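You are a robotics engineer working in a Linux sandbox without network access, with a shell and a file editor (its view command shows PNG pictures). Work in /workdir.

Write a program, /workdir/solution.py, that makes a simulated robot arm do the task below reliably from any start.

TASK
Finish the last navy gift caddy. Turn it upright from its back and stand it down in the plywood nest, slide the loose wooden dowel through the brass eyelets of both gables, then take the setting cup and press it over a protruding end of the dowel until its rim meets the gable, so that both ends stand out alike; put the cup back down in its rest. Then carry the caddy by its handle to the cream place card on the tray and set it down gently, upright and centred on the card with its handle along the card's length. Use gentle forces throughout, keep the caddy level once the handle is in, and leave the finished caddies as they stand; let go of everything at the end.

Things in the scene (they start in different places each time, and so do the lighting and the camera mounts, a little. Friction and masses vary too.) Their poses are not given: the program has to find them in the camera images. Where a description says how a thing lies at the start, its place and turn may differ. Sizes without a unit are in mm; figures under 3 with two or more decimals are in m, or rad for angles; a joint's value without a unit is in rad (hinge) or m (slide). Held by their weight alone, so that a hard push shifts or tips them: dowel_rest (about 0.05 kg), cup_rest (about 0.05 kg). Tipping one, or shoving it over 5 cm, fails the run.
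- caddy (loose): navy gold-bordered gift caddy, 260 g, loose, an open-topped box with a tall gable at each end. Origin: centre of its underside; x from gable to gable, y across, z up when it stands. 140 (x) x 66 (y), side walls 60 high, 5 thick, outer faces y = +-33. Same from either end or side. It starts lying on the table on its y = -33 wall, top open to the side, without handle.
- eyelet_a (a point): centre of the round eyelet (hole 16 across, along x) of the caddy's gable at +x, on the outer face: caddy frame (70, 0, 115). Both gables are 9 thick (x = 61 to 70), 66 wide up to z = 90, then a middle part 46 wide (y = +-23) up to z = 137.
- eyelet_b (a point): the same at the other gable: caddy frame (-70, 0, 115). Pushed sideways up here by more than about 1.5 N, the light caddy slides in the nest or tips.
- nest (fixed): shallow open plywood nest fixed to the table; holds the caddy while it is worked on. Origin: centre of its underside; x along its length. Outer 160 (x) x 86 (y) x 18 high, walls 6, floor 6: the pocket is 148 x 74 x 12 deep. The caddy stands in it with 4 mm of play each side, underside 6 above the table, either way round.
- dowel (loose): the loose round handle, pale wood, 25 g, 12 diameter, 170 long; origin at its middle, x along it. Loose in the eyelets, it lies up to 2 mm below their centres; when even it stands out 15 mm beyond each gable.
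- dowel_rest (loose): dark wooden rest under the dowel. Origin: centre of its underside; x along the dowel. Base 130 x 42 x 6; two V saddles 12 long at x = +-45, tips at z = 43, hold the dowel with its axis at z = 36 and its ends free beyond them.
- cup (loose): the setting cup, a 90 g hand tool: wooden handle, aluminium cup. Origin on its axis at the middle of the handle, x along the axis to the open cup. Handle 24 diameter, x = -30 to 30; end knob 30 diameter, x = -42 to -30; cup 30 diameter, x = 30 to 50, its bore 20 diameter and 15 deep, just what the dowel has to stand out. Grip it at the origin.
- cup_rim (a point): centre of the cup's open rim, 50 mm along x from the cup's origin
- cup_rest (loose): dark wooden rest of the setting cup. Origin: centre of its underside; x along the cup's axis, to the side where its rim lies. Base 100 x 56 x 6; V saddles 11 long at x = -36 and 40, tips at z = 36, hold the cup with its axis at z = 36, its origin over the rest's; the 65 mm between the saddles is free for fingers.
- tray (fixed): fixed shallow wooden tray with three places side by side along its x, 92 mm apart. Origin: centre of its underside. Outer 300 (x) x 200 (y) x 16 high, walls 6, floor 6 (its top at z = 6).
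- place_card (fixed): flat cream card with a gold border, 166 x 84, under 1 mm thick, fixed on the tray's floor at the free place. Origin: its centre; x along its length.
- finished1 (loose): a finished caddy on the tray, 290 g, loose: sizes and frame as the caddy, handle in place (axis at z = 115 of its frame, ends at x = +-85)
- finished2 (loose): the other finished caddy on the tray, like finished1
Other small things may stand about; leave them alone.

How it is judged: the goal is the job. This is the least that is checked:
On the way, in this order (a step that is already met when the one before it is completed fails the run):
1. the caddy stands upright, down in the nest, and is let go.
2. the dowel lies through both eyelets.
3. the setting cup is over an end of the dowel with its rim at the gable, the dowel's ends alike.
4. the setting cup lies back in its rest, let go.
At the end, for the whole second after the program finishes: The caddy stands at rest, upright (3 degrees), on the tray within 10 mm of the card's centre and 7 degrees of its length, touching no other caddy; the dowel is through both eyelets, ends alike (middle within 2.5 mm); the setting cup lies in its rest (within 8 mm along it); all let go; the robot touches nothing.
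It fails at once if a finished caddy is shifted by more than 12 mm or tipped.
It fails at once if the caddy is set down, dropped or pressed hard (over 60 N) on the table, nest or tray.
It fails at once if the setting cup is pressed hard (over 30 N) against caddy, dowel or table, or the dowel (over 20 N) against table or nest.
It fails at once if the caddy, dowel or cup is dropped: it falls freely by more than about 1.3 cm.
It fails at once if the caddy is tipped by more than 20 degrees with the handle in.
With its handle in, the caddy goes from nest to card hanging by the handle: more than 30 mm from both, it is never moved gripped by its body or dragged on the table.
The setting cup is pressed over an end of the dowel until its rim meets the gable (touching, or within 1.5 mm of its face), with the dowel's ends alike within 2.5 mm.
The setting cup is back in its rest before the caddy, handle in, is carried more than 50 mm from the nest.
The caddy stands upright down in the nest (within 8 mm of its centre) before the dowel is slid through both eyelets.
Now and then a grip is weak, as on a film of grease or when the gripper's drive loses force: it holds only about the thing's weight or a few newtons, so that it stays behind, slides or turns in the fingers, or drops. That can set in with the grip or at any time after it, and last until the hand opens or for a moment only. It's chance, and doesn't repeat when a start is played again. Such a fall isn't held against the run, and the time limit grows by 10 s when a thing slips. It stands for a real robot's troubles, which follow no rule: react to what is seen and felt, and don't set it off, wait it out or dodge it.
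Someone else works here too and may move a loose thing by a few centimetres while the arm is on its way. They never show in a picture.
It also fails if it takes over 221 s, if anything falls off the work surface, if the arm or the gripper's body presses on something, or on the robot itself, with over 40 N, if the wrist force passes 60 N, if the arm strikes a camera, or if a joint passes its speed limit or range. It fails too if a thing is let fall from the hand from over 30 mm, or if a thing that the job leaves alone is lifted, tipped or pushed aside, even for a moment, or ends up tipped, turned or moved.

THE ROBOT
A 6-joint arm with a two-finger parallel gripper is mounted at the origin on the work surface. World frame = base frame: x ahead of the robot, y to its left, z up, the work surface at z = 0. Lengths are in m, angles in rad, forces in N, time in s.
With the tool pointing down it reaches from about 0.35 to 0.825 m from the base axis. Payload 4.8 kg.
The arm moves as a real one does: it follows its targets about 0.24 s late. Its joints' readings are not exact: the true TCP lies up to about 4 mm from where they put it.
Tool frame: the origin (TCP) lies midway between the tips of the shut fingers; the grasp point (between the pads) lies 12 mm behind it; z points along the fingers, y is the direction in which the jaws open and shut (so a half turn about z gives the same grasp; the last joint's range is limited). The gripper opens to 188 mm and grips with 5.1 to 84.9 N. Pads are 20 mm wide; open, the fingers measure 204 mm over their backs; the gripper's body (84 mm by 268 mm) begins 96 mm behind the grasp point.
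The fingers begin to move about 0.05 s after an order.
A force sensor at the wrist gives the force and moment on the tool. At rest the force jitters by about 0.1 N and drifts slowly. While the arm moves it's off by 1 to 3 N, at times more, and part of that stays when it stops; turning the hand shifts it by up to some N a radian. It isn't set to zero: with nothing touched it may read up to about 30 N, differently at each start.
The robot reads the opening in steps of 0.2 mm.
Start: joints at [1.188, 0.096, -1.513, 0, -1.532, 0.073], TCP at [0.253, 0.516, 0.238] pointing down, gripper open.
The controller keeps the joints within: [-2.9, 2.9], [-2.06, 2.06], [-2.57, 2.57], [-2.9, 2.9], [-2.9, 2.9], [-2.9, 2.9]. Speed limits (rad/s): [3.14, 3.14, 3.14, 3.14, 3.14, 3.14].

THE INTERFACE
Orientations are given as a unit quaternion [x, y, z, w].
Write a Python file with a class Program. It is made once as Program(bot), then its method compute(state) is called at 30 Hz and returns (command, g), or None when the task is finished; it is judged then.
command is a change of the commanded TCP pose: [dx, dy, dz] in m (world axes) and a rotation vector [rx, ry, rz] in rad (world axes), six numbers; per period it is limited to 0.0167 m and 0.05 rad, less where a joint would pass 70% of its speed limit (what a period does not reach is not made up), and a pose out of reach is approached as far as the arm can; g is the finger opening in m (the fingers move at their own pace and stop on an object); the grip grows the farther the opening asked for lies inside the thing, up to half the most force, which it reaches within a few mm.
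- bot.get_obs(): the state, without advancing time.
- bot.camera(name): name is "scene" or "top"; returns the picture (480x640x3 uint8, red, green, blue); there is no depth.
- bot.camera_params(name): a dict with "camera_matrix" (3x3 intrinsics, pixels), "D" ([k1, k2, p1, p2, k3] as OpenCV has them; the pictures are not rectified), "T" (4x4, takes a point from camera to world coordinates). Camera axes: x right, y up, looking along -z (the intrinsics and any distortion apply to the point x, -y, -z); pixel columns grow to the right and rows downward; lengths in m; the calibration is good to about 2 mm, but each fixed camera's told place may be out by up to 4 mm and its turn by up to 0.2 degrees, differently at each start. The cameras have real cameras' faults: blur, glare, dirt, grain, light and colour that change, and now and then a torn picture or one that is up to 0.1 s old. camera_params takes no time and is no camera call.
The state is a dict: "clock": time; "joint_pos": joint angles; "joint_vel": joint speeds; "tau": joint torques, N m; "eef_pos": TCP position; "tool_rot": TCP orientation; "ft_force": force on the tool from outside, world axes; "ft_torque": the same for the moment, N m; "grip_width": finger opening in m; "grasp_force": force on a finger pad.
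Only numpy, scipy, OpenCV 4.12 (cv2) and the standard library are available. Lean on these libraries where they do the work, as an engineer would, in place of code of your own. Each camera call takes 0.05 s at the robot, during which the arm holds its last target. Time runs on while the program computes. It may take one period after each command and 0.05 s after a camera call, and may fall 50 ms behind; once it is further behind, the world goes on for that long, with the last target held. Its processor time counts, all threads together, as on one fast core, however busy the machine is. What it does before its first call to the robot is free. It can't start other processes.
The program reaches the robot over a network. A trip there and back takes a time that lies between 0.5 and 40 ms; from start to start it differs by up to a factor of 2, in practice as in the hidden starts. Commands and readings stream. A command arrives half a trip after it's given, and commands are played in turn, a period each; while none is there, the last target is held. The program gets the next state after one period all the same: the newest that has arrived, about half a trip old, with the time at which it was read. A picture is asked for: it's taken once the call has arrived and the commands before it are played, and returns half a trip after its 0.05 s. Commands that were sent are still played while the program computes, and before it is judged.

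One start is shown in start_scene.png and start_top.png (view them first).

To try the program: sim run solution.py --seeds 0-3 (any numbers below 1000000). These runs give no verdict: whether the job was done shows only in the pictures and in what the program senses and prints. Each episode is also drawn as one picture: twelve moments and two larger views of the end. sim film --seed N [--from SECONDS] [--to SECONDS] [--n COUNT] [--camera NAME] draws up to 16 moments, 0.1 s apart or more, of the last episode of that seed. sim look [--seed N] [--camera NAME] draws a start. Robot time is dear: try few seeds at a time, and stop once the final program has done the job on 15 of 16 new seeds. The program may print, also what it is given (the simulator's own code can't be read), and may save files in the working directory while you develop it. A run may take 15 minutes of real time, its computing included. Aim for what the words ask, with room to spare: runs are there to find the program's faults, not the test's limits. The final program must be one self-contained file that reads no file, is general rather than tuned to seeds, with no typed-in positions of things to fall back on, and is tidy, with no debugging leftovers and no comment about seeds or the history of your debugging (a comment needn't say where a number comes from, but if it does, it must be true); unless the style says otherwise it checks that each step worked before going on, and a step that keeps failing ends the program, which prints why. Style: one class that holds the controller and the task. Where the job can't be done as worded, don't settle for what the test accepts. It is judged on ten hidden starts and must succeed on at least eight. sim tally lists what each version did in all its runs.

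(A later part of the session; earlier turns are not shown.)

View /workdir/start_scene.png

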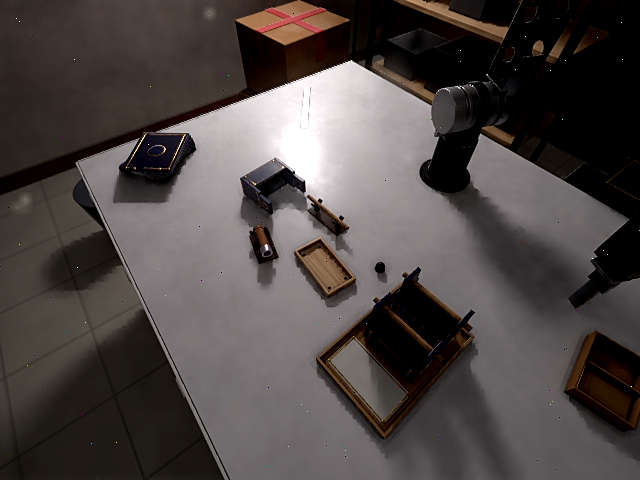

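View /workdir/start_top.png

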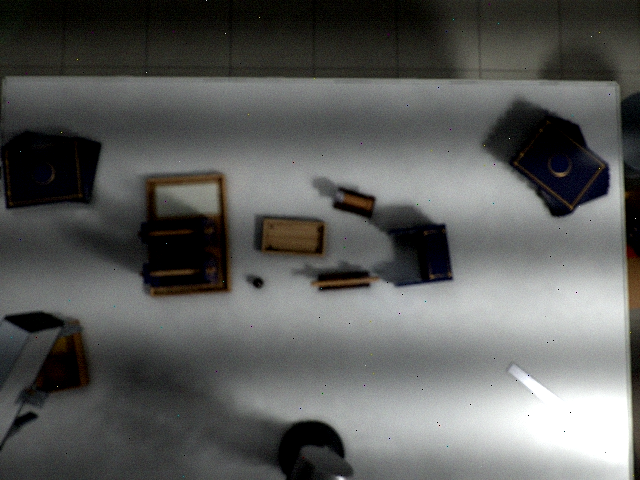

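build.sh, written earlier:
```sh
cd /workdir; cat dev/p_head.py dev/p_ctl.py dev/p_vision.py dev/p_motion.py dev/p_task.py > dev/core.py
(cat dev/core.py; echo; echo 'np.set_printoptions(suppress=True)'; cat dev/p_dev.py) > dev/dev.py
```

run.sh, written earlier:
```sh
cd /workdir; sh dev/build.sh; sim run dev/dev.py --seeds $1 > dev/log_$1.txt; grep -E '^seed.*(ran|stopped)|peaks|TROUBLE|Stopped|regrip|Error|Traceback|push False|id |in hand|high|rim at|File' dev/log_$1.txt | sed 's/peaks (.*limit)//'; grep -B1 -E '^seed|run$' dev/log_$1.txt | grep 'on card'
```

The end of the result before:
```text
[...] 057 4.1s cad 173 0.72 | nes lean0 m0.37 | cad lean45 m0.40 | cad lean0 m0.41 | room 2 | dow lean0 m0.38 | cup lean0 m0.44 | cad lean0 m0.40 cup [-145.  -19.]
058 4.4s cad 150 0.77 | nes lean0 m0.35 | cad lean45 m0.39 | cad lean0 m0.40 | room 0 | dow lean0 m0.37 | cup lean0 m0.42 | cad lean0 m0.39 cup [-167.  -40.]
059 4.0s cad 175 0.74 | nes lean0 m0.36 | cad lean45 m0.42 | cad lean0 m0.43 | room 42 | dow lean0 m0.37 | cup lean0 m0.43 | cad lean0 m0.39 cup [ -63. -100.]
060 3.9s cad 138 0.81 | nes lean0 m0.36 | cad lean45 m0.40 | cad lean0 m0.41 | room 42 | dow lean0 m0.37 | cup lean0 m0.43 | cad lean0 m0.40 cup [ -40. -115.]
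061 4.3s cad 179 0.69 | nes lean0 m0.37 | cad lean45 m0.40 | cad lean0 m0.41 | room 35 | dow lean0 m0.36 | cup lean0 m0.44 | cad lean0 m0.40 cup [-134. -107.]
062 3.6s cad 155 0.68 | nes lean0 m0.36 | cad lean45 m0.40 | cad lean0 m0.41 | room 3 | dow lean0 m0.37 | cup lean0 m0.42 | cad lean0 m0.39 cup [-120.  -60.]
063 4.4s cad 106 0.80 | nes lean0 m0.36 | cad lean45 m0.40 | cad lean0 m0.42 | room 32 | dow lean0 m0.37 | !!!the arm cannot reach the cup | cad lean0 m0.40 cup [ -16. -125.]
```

```bash
cd /workdir; ls; ls dev; cat dev/build.sh dev/run.sh; wc -l dev/p_*.py; cat dev/p_head.py dev/p_ctl.py
```

```bash
cd /workdir; cat dev/p_motion.py
```

```bash
cd /workdir; head -c 29000 dev/p_task.py
```

```bash
cd /workdir; tail -c +29001 dev/p_task.py; cat dev/a10.py
```

```bash
cd /workdir; cat dev/p_vision.py
```

```text
data
dev
pics
start_scene.png
start_top.png
a1.py
a10.py
a2.py
a3.py
a4.py
a5.py
a6.py
a7.py
a8.py
a9.py
build.sh
cap.py
core.py
dev.py
ed.py
exp1.py
inject.txt
kin.py
ld.py
log_12-15.txt
log_12-19.txt
log_15-19.txt
log_8-15.txt
m_scene0.png
m_scene1.png
m_top0.png
m_top1.png
mont.py
o.txt
p.png
p2.png
p3.png
p_ctl.py
p_dev.py
p_head.py
p_motion.py
p_task.py
p_vision.py
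plot.py
run.sh
tv.py
v_000.png
v_001.png
v_002.png
v_003.png
v_004.png
v_005.png
v_006.png
v_007.png
v_008.png
v_009.png
v_010.png
v_011.png
v_012.png
v_013.png
v_014.png
v_015.png
v_016.png
v_017.png
v_018.png
v_019.png
v_020.png
v_021.png
v_022.png
v_023.png
cd /workdir; cat dev/p_head.py dev/p_ctl.py dev/p_vision.py dev/p_motion.py dev/p_task.py > dev/core.py
(cat dev/core.py; echo; echo 'np.set_printoptions(suppress=True)'; cat dev/p_dev.py) > dev/dev.py
cd /workdir; sh dev/build.sh; sim run dev/dev.py --seeds $1 > dev/log_$1.txt; grep -E '^seed.*(ran|stopped)|peaks|TROUBLE|INJECT|step |Stopped|regrip|Error|Traceback|push False|id |File' dev/log_$1.txt | sed 's/peaks (.*limit)//'; grep -B1 -E '^seed|run$' dev/log_$1.txt | grep 'on card'
   76 dev/p_ctl.py
   39 dev/p_dev.py
  129 dev/p_head.py
  220 dev/p_motion.py
  470 dev/p_task.py
  513 dev/p_vision.py
 1447 total
"""Finish a gift caddy: stand it in the nest, fit and set its handle, carry it to the card.

Things are found by colour templates in the top picture and located by fitting their edges in
both pictures. Feeling for the fixed nest ties the cameras to the arm. The task is written as
generators that yield once per control period.
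"""
from collections import Counter

import cv2
import numpy as np
from scipy.ndimage import gaussian_filter1d, map_coordinates
from scipy.optimize import least_squares, minimize
from scipy.spatial.transform import Rotation

MM = 1e-3
DT = 1 / 30
X, Y, Z = np.eye(3)

# Colours (red, green, blue) relative to the table's.
NAVY, DARK, BROWN = (.08, .08, .16), (.12, .08, .06), (.55, .3, .12)
PALE, METAL = (1., .72, .38), (.8, .8, .8)

# Shapes in mm. Box: (x0, x1, y0, y1, z0, z1, colour). Rod along x: (x0, x1, radius, colour).
BOXES = {
    'caddy': [(-61, 61, -28, 28, 0, 5, NAVY),
              (-61, 61, -33, -28, 0, 60, NAVY), (-61, 61, 28, 33, 0, 60, NAVY),
              (-70, -61, -33, 33, 0, 90, NAVY), (61, 70, -33, 33, 0, 90, NAVY),
              (-70, -61, -23, 23, 90, 137, NAVY), (61, 70, -23, 23, 90, 137, NAVY)],
    'nest': [(-74, 74, -37, 37, 0, 6, PALE),
             (-80, 80, -43, -37, 0, 18, PALE), (-80, 80, 37, 43, 0, 18, PALE),
             (-80, -74, -37, 37, 0, 18, PALE), (74, 80, -37, 37, 0, 18, PALE)],
    'tray': [(-144, 144, -94, 94, 0, 6, DARK),
             (-150, 150, -100, -94, 0, 16, BROWN), (-150, 150, 94, 100, 0, 16, BROWN),
             (-150, -144, -94, 94, 0, 16, BROWN), (144, 150, -94, 94, 0, 16, BROWN)],
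    'card': [(-83, 83, -42, 42, -1, 1, METAL)],
    'dowel_rest': [(-65, 65, -21, 21, 0, 6, DARK)],
    'cup_rest': [(-50, 50, -28, 28, 0, 6, DARK)],
}
BOXES['finished1'] = BOXES['finished2'] = BOXES['caddy']
RODS = {
    'dowel': [(-85, 85, 6, PALE)],
    'cup': [(-42, -30, 15, BROWN), (-30, 30, 12, BROWN), (30, 50, 15, METAL)],
}
RODS['handle1'] = RODS['handle2'] = RODS['dowel']
WOODEN = {'dowel': (-85, 85, 6), 'cup': (-42, 30, 12)}  # a rod's stretch of bare wood, and its radius
TURNS = {'dowel': 180, 'cup': 360}                      # range of distinct turns, degrees

# The arm: each joint's axis, and the step from that joint to the next with all joints at zero.
AXES = np.array([Z, Y, -Y, Z, -Y, Z])
LINKS = np.array([[0, 0, .2439], [0, 0, .3863], [0, .0108, 0], [0, 0, .5368],
                  [0, -.0526, 0], [0, 0, .3692]])
JOINT_LIMITS = np.array([2.9, 2.06, 2.57, 2.9, 2.9, 2.9])
TIP = 12 * MM            # from the grasp point to the finger tips
SENSOR = 208 * MM        # from the grasp point back to the force sensor
BODY = np.array([(0, 0, -150), (45, 137, 58)]) * MM  # centre and half sizes of the gripper's body
FIRM = 25                # N on a pad; a sound grip gives 42
TRIES = 6

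CAMERAS = ('scene', 'top')
CAMERA_TOLERANCE = np.array([2.5 * MM] * 3 + [.002] * 3)
EDGE_SCALE = {'scene': .08, 'top': .04}  # colour slope that counts as an edge
FAINT = .3               # a match below this is no sighting
WOOD_SEEN = .12          # wood colour that shows a rod to be there
WORK_AREA = np.array([.3, -.52]), np.array([.8, .52])
FIXED = ('tray', 'nest')
RESTS = ('dowel_rest', 'cup_rest')

REST_AXIS = 36 * MM      # height of the dowel and of the cup in their rests
EYELET = 115 * MM        # heights in the caddy's frame
GABLE_TOP = 137 * MM
GABLE = 70 * MM          # from the caddy's middle to a gable's outer face
PLAY = 2 * MM            # of the dowel in an eyelet, each way
FLOOR = 6 * MM           # of nest and tray
CUP_WAY = 76 * MM        # height at which the cup clears the rests
TRAVEL = 185 * MM        # height at which the empty hand clears everything


def frame(pos=(0, 0, 0), rotvec=(0, 0, 0)):
    """4x4 transform from a position and a rotation vector."""
    T = np.eye(4)
    T[:3, :3] = cv2.Rodrigues(np.array(rotvec, float))[0]
    T[:3, 3] = pos
    return T


def apply(T, points):
    return np.asarray(points) @ T[:3, :3].T + T[:3, 3]


def moved(T, shift=(0, 0, 0), turn=(0, 0, 0), pivot=None):
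    """T turned about a pivot (its origin by default) and shifted, both in world axes."""
    pivot = T[:3, 3] if pivot is None else pivot
    return frame(pivot + shift, turn) @ frame(-pivot) @ T


def difference(A, B):
    """Shift and rotation vector, in world axes, that take pose A to pose B."""
    return np.r_[B[:3, 3] - A[:3, 3], Rotation.from_matrix(B[:3, :3] @ A[:3, :3].T).as_rotvec()]


def heading(v):
    return np.arctan2(v[1], v[0])


def unit(v):
    return v / np.linalg.norm(v, axis=-1, keepdims=True)


def rod_frame(pos, axis):
    """Frame with x along `axis` and y level."""
    T = frame(pos)
    x, y = unit(axis), unit(np.cross(Z, axis))
    T[:3, :3] = np.c_[x, y, np.cross(x, y)]
    return T


def facing(T, direction):
    """T or its half turn about z, whichever has its x nearer to `direction`."""
    return T if T[:3, 0] @ direction >= 0 else T @ frame(rotvec=np.pi * Z)


inv = np.linalg.inv
norm = np.linalg.norm

# Ways for the caddy to rest on the table, each with its range of distinct turns in degrees.
LYING = {'caddy': frame((0, 45 * MM, 33 * MM), np.pi / 2 * X)}, 360
STANDING = {'caddy': np.eye(4)}, 180


class Program:
    """Controller and task. Poses are 4x4 transforms; the hand's pose is that of its grasp point.

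    Whatever goes wrong in a step is raised as a RuntimeError. The step's `way_out` then puts down
    what is held, and the next step is chosen from a fresh look at the table.
    """

    def __init__(self, bot):
        self.edges = {name: self.box_edges(name) for name in BOXES}
        self.bot = bot
        self.cameras = {cam: dict(bot.camera_params(cam)) for cam in CAMERAS}
        self.state = bot.get_obs()
        self.pictures = {}
        self.things = {}            # where each thing is believed to be
        self.spare_place = None     # a free spot on the table
        self.offset = np.zeros(3)   # the arm's reading of a place minus the cameras'
        self.aim = self.hand        # where the hand is to be
        self.sent = self.hand       # where the commands given so far put it
        self.opening = self.state['grip_width']
        self.wrenches = [self.wrench]
        self.tare = self.wrench
        self.trace = []             # way gone and force met in the last creep
        self.held = None            # name of the thing in the fingers
        self.in_hand = np.eye(4)    # its pose in the hand's frame
        self.held_width = 0.
        self.weak_ticks = 0         # for how many periods the grip has now been weak
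        self.weakened = False       # the grip has been weak since it closed
        self.go_on = False          # with a weak grip, going on is safer than putting down
        self.alarms = Counter()     # how often each thing has seemed to be moved
        self.support = self.hand    # the hand's pose when the held thing last rested on something
        self.way_out = self.set_down
        self.watching = False
        self.seated = False         # the caddy was lowered into the nest and let go
        self.threaded = False       # the dowel was seen in both eyelets and not touched since
        self.pressed = False        # the cup's rim has met the gable
        self.finished = False       # the handle is set and seen to be even
        self.jolted = False         # the finished caddy has slipped or knocked on something
        self.task = self.job()

    def compute(self, state):
        self.state = state
        self.wrenches = self.wrenches[-7:] + [self.wrench]
        if self.held:
            self.things[self.held] = self.hand @ self.in_hand
            self.weak_ticks = self.weak_ticks + 1 if state['grasp_force'] < FIRM else 0
            self.weakened |= self.weak_ticks > 0
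        trouble = self.trouble() if self.watching else None
        try:
            if trouble:
                self.aim = self.hand
                self.task.throw(RuntimeError(trouble))
            else:
                next(self.task)
        except StopIteration:
            return None
        tcp = frame(TIP * Z)
        step = difference(self.sent @ tcp, self.aim @ tcp)
        step /= max(1, norm(step[:3]) / .016, norm(step[3:]) / .048)
        self.sent = moved(self.sent @ tcp, step[:3], step[3:]) @ inv(tcp)
        return step, self.opening

    def trouble(self):
        """What, if anything, must interrupt the running step."""
        if self.lost:
            return f'the {self.held} slipped out of the fingers'
        if self.held and self.weak_ticks > 3 and not self.go_on:
            return f'the grip on the {self.held} went weak'
        if self.load > 25:
            return 'the hand ran into something'
        return None

    @staticmethod
    def require(condition, complaint):
        if not condition:
            raise RuntimeError(complaint)
```

```text
    # ------------------------------------------------------------------ motion and touch

    @property
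    def hand(self):
        turn = Rotation.from_quat(self.state['tool_rot']).as_rotvec()
        return frame(self.state['eef_pos'] - self.offset, turn) @ frame(-TIP * Z)

    @property
    def wrench(self):
        return np.r_[self.state['ft_force'], self.state['ft_torque']]

    @property
    def load(self):
        """Size of the wrist force since the last zeroing."""
        return norm((np.median(self.wrenches[-3:], 0) - self.tare)[:3])

    @property
    def lost(self):
        return self.held and self.state['grip_width'] < self.held_width - 3 * MM

    def resistance(self, direction, point=(0, 0, 0)):
        """Force against `direction` at a point of the hand, since the last zeroing.

        Where the point has a lever about the sensor, the moment is by far the quieter signal.
        """
        wrench = np.median(self.wrenches[-3:], 0) - self.tare
        lever = np.cross(self.aim[:3, :3] @ (point + SENSOR * Z), direction)
        weight = 25 ** 2
        return -(wrench[:3] @ direction + weight * wrench[3:] @ lever) / (1 + weight * lever @ lever)

    @staticmethod
    def wait(seconds):
        for _ in range(round(seconds / DT)):
            yield

    def settle(self):
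        """Let the arm come to rest and zero the force sensor."""
        yield from self.wait(.35)
        for _ in range(30):
            if abs(self.state['joint_vel']).max() < .01:
                break
            yield
        yield from self.wait(.15)
        self.tare = np.median(self.wrenches, 0)

    def trim(self):
        """At rest and touching nothing, make up for what the commands and the arm differ by."""
        yield from self.settle()
        self.sent = self.hand
        yield

    def move(self, goal, speed=.4, limit=np.inf):
        """Smooth straight move that gives up if the wrist force passes `limit`."""
        start, change = self.aim, difference(self.aim, goal)
        length = max(norm(change[:3]), .3 * norm(change[3:]))
        ticks = int(max(1.875 * length / speed, np.sqrt(1.8 * length / speed)) / DT) + 1
        for u in np.arange(1, ticks + 1) / ticks:
            s = u ** 3 * (10 - 15 * u + 6 * u * u)
            self.aim = moved(start, s * change[:3], s * change[3:])
            yield
            if self.load > limit:
                self.aim = self.hand
                raise RuntimeError('the hand met something on its way')

    def shift(self, step, speed=.2, limit=np.inf):
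        yield from self.move(moved(self.aim, step), speed, limit)

    def rise(self, height, speed=.3):
        if self.aim[2, 3] < height:
            yield from self.shift((height - self.aim[2, 3]) * Z, speed)

    def travel(self, goal, height=TRAVEL, speed=.4):
        """Go to `goal` by way of a safe height."""
        yield from self.rise(height)
        yield from self.move(moved(goal, max(height - goal[2, 3], 0) * Z), speed)
        if goal[2, 3] < height - MM:
            yield from self.move(goal, .25)

    def feel(self, direction, distance, limit, speeds=((0,), (8,)), point=(0, 0, 0)):
        """Creep until a point of the hand meets a force of `limit`; returns the pose there, or None.

        `speeds` tabulates mm/s over the way gone in mm. Sticking joints pull the point off its
        line, so the aim leans against that.
        """
        start, gone, spare = self.aim, 0., 12
        self.trace = []
        while spare:
            gone = min(distance, gone + DT * MM * np.interp(gone / MM, *speeds))
            spare -= gone == distance
            way = apply(self.hand, point) - apply(start, point)
            astray = np.clip(way - direction * (way @ direction), -3 * MM, 3 * MM)
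            self.aim = moved(start, direction * gone - astray)
            self.trace.append((way @ direction, self.resistance(direction, point)))
            if self.trace[-1][1] > limit:
                contact, gone, spare = self.hand, min(way @ direction, distance), 12
                self.aim = moved(start, direction * gone)
                yield from self.wait(.1)
                if self.resistance(direction, point) > .6 * limit:  # else only a jolt of the arm
                    return contact
            yield
        self.aim = moved(start, direction * distance)
        return None

    def lower(self, height, limit, beyond=8 * MM):
        """Go down until something bears weight, as expected at `height`; True if something does."""
        yield from self.settle()
        while self.aim[2, 3] > height - beyond + MM / 2:
            gap = self.aim[2, 3] - height
            speeds = (gap / MM - 14, gap / MM - 6), (18, 8)
            if (yield from self.feel(-Z, gap + beyond, limit, speeds)) is None:
                break
            self.aim = moved(self.aim, -MM / 2 * Z)
            yield from self.wait(.4)
            if self.resistance(-Z) > .6 * limit:
                self.support = self.aim
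                return True
        return False

    def look(self):
        """Draw the arm out of both cameras' way and take pictures."""
        q = self.state['joint_pos']
        spot = frame((.26, np.clip(self.aim[1, 3], -.12, .04), .2), np.clip(q[0] - q[5], -2, 2) * Z)
        yield from self.travel(spot @ frame(rotvec=np.pi * X), speed=.5)
        yield from self.trim()
        self.take_pictures()

    def joints_along(self, poses):
        """Joint angles on straight moves from here through the poses, or None if out of reach."""
        q, path, start = self.state['joint_pos'].copy(), [], self.hand
        for goal in poses:
            change = difference(start, goal)
            for s in np.linspace(0, 1, 7)[1:]:
                target = moved(start, s * change[:3], s * change[3:]) @ frame(TIP * Z)
                for _ in range(4):
                    *joints, tool = self.link_frames(q)
                    axes = np.array([T[:3, :3] @ axis for T, axis in zip(joints, AXES)])
                    arms = tool[:3, 3] - np.array([T[:3, 3] for T in joints])
                    error = difference(tool, target)
                    q = q + np.linalg.lstsq(np.hstack([np.cross(axes, arms), axes]).T, error, rcond=None)[0]
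                if norm(error) > .01:
                    return None
                path.append(q)
            start = goal
        return np.array(path)

    def best_route(self, routes, target):
        """Of some lists of hand poses, the shortest that stays clear of the joints' limits and
        singularities and keeps the gripper's body off the tall things other than `target`."""
        tall = np.vstack([apply(self.things[name], self.edges[name][:, 0])
                          for name in ('caddy', 'finished1', 'finished2') if name != target])

        def cost(route):
            q = self.joints_along(route)
            if q is None or any((abs(apply(inv(T), tall) - BODY[0]) < BODY[1]).all(1).any() for T in route):
                return np.inf
            margin = min((JOINT_LIMITS - abs(q)).min(), abs(q[:, 4]).min() - .15, abs(q[:, 2]).min() - .2)
            lean = np.arccos(min(-route[-1][2, 2], 1))
            return abs(np.diff(q, axis=0)).sum() + 50 * max(.25 - margin, 0) + 10 * lean if margin > .03 else np.inf

        costs = [cost(route) for route in routes]
        self.require(np.isfinite(min(costs)), f'the arm cannot reach the {target}')
        return routes[int(np.argmin(costs))]

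    @staticmethod
    def grasps(T, point):
        """Both hand poses that grip a thing at a point from its top, jaws along its y."""
        return [T @ frame(point, np.pi * axis) for axis in (X, Y)]

    def hover(self, pose, opening):
        yield from self.rise(TRAVEL)
        self.opening = opening
        yield from self.travel(pose)
        yield from self.trim()

    def grip(self, name, width, pose):
        """Close on a thing of the given width that lies at `pose`."""
        yield from self.settle()
        for _ in range(3):
            while self.opening > width - 8 * MM:
                self.opening -= (4 if self.opening > width + 10 * MM else 1) * MM
                yield
            yield from self.wait(.25)
            self.require(abs(self.state['grip_width'] - width) < 3 * MM, f'the fingers missed the {name}')
            if self.state['grasp_force'] > FIRM:
                break
            self.note('regrip', self.state['grasp_force'])
            yield from self.release()
        else:
            raise RuntimeError(f'the grip on the {name} stays weak')
        self.held, self.in_hand, self.held_width = name, inv(self.hand) @ pose, width
        self.weakened, self.go_on, self.weak_ticks = False, False, 0
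        self.support, self.way_out = self.aim, self.set_down

    def release(self):
        self.held = None
        self.opening = self.state['grip_width']
        for _ in range(5):
            self.opening += .6 * MM
            yield
        self.opening = min(self.opening + 22 * MM, .188)
        yield from self.wait(.35)

    def set_down(self):
        """Lower the held thing where it is until it is borne."""
        gone, height = (self.aim - self.support)[:3, 3], self.support[2, 3]
        if norm(gone) > 2 * MM:
            beyond = 2 * MM if norm(gone[:2]) < 10 * MM else height - TIP - 3 * MM
            yield from self.lower(height, 2.5, beyond)

    def carried_to(self, pose):
        """The hand pose that puts the held thing at `pose`."""
        return pose @ inv(self.in_hand)

    def clearance(self, poses, names):
        """The least distance from the named things to the caddy's footprint moved through `poses`."""
        outline = np.array([(x, y, 0) for x in np.linspace(-75, 75, 7) for y in (-36, 0, 36)]) * MM
        points = [apply(A, outline) * (1 - s) + apply(B, outline) * s
                  for A, B in zip(poses, poses[1:]) for s in np.linspace(0, 1, 12)]
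        return min(self.distance(np.array(points), name).min() for name in names)
```

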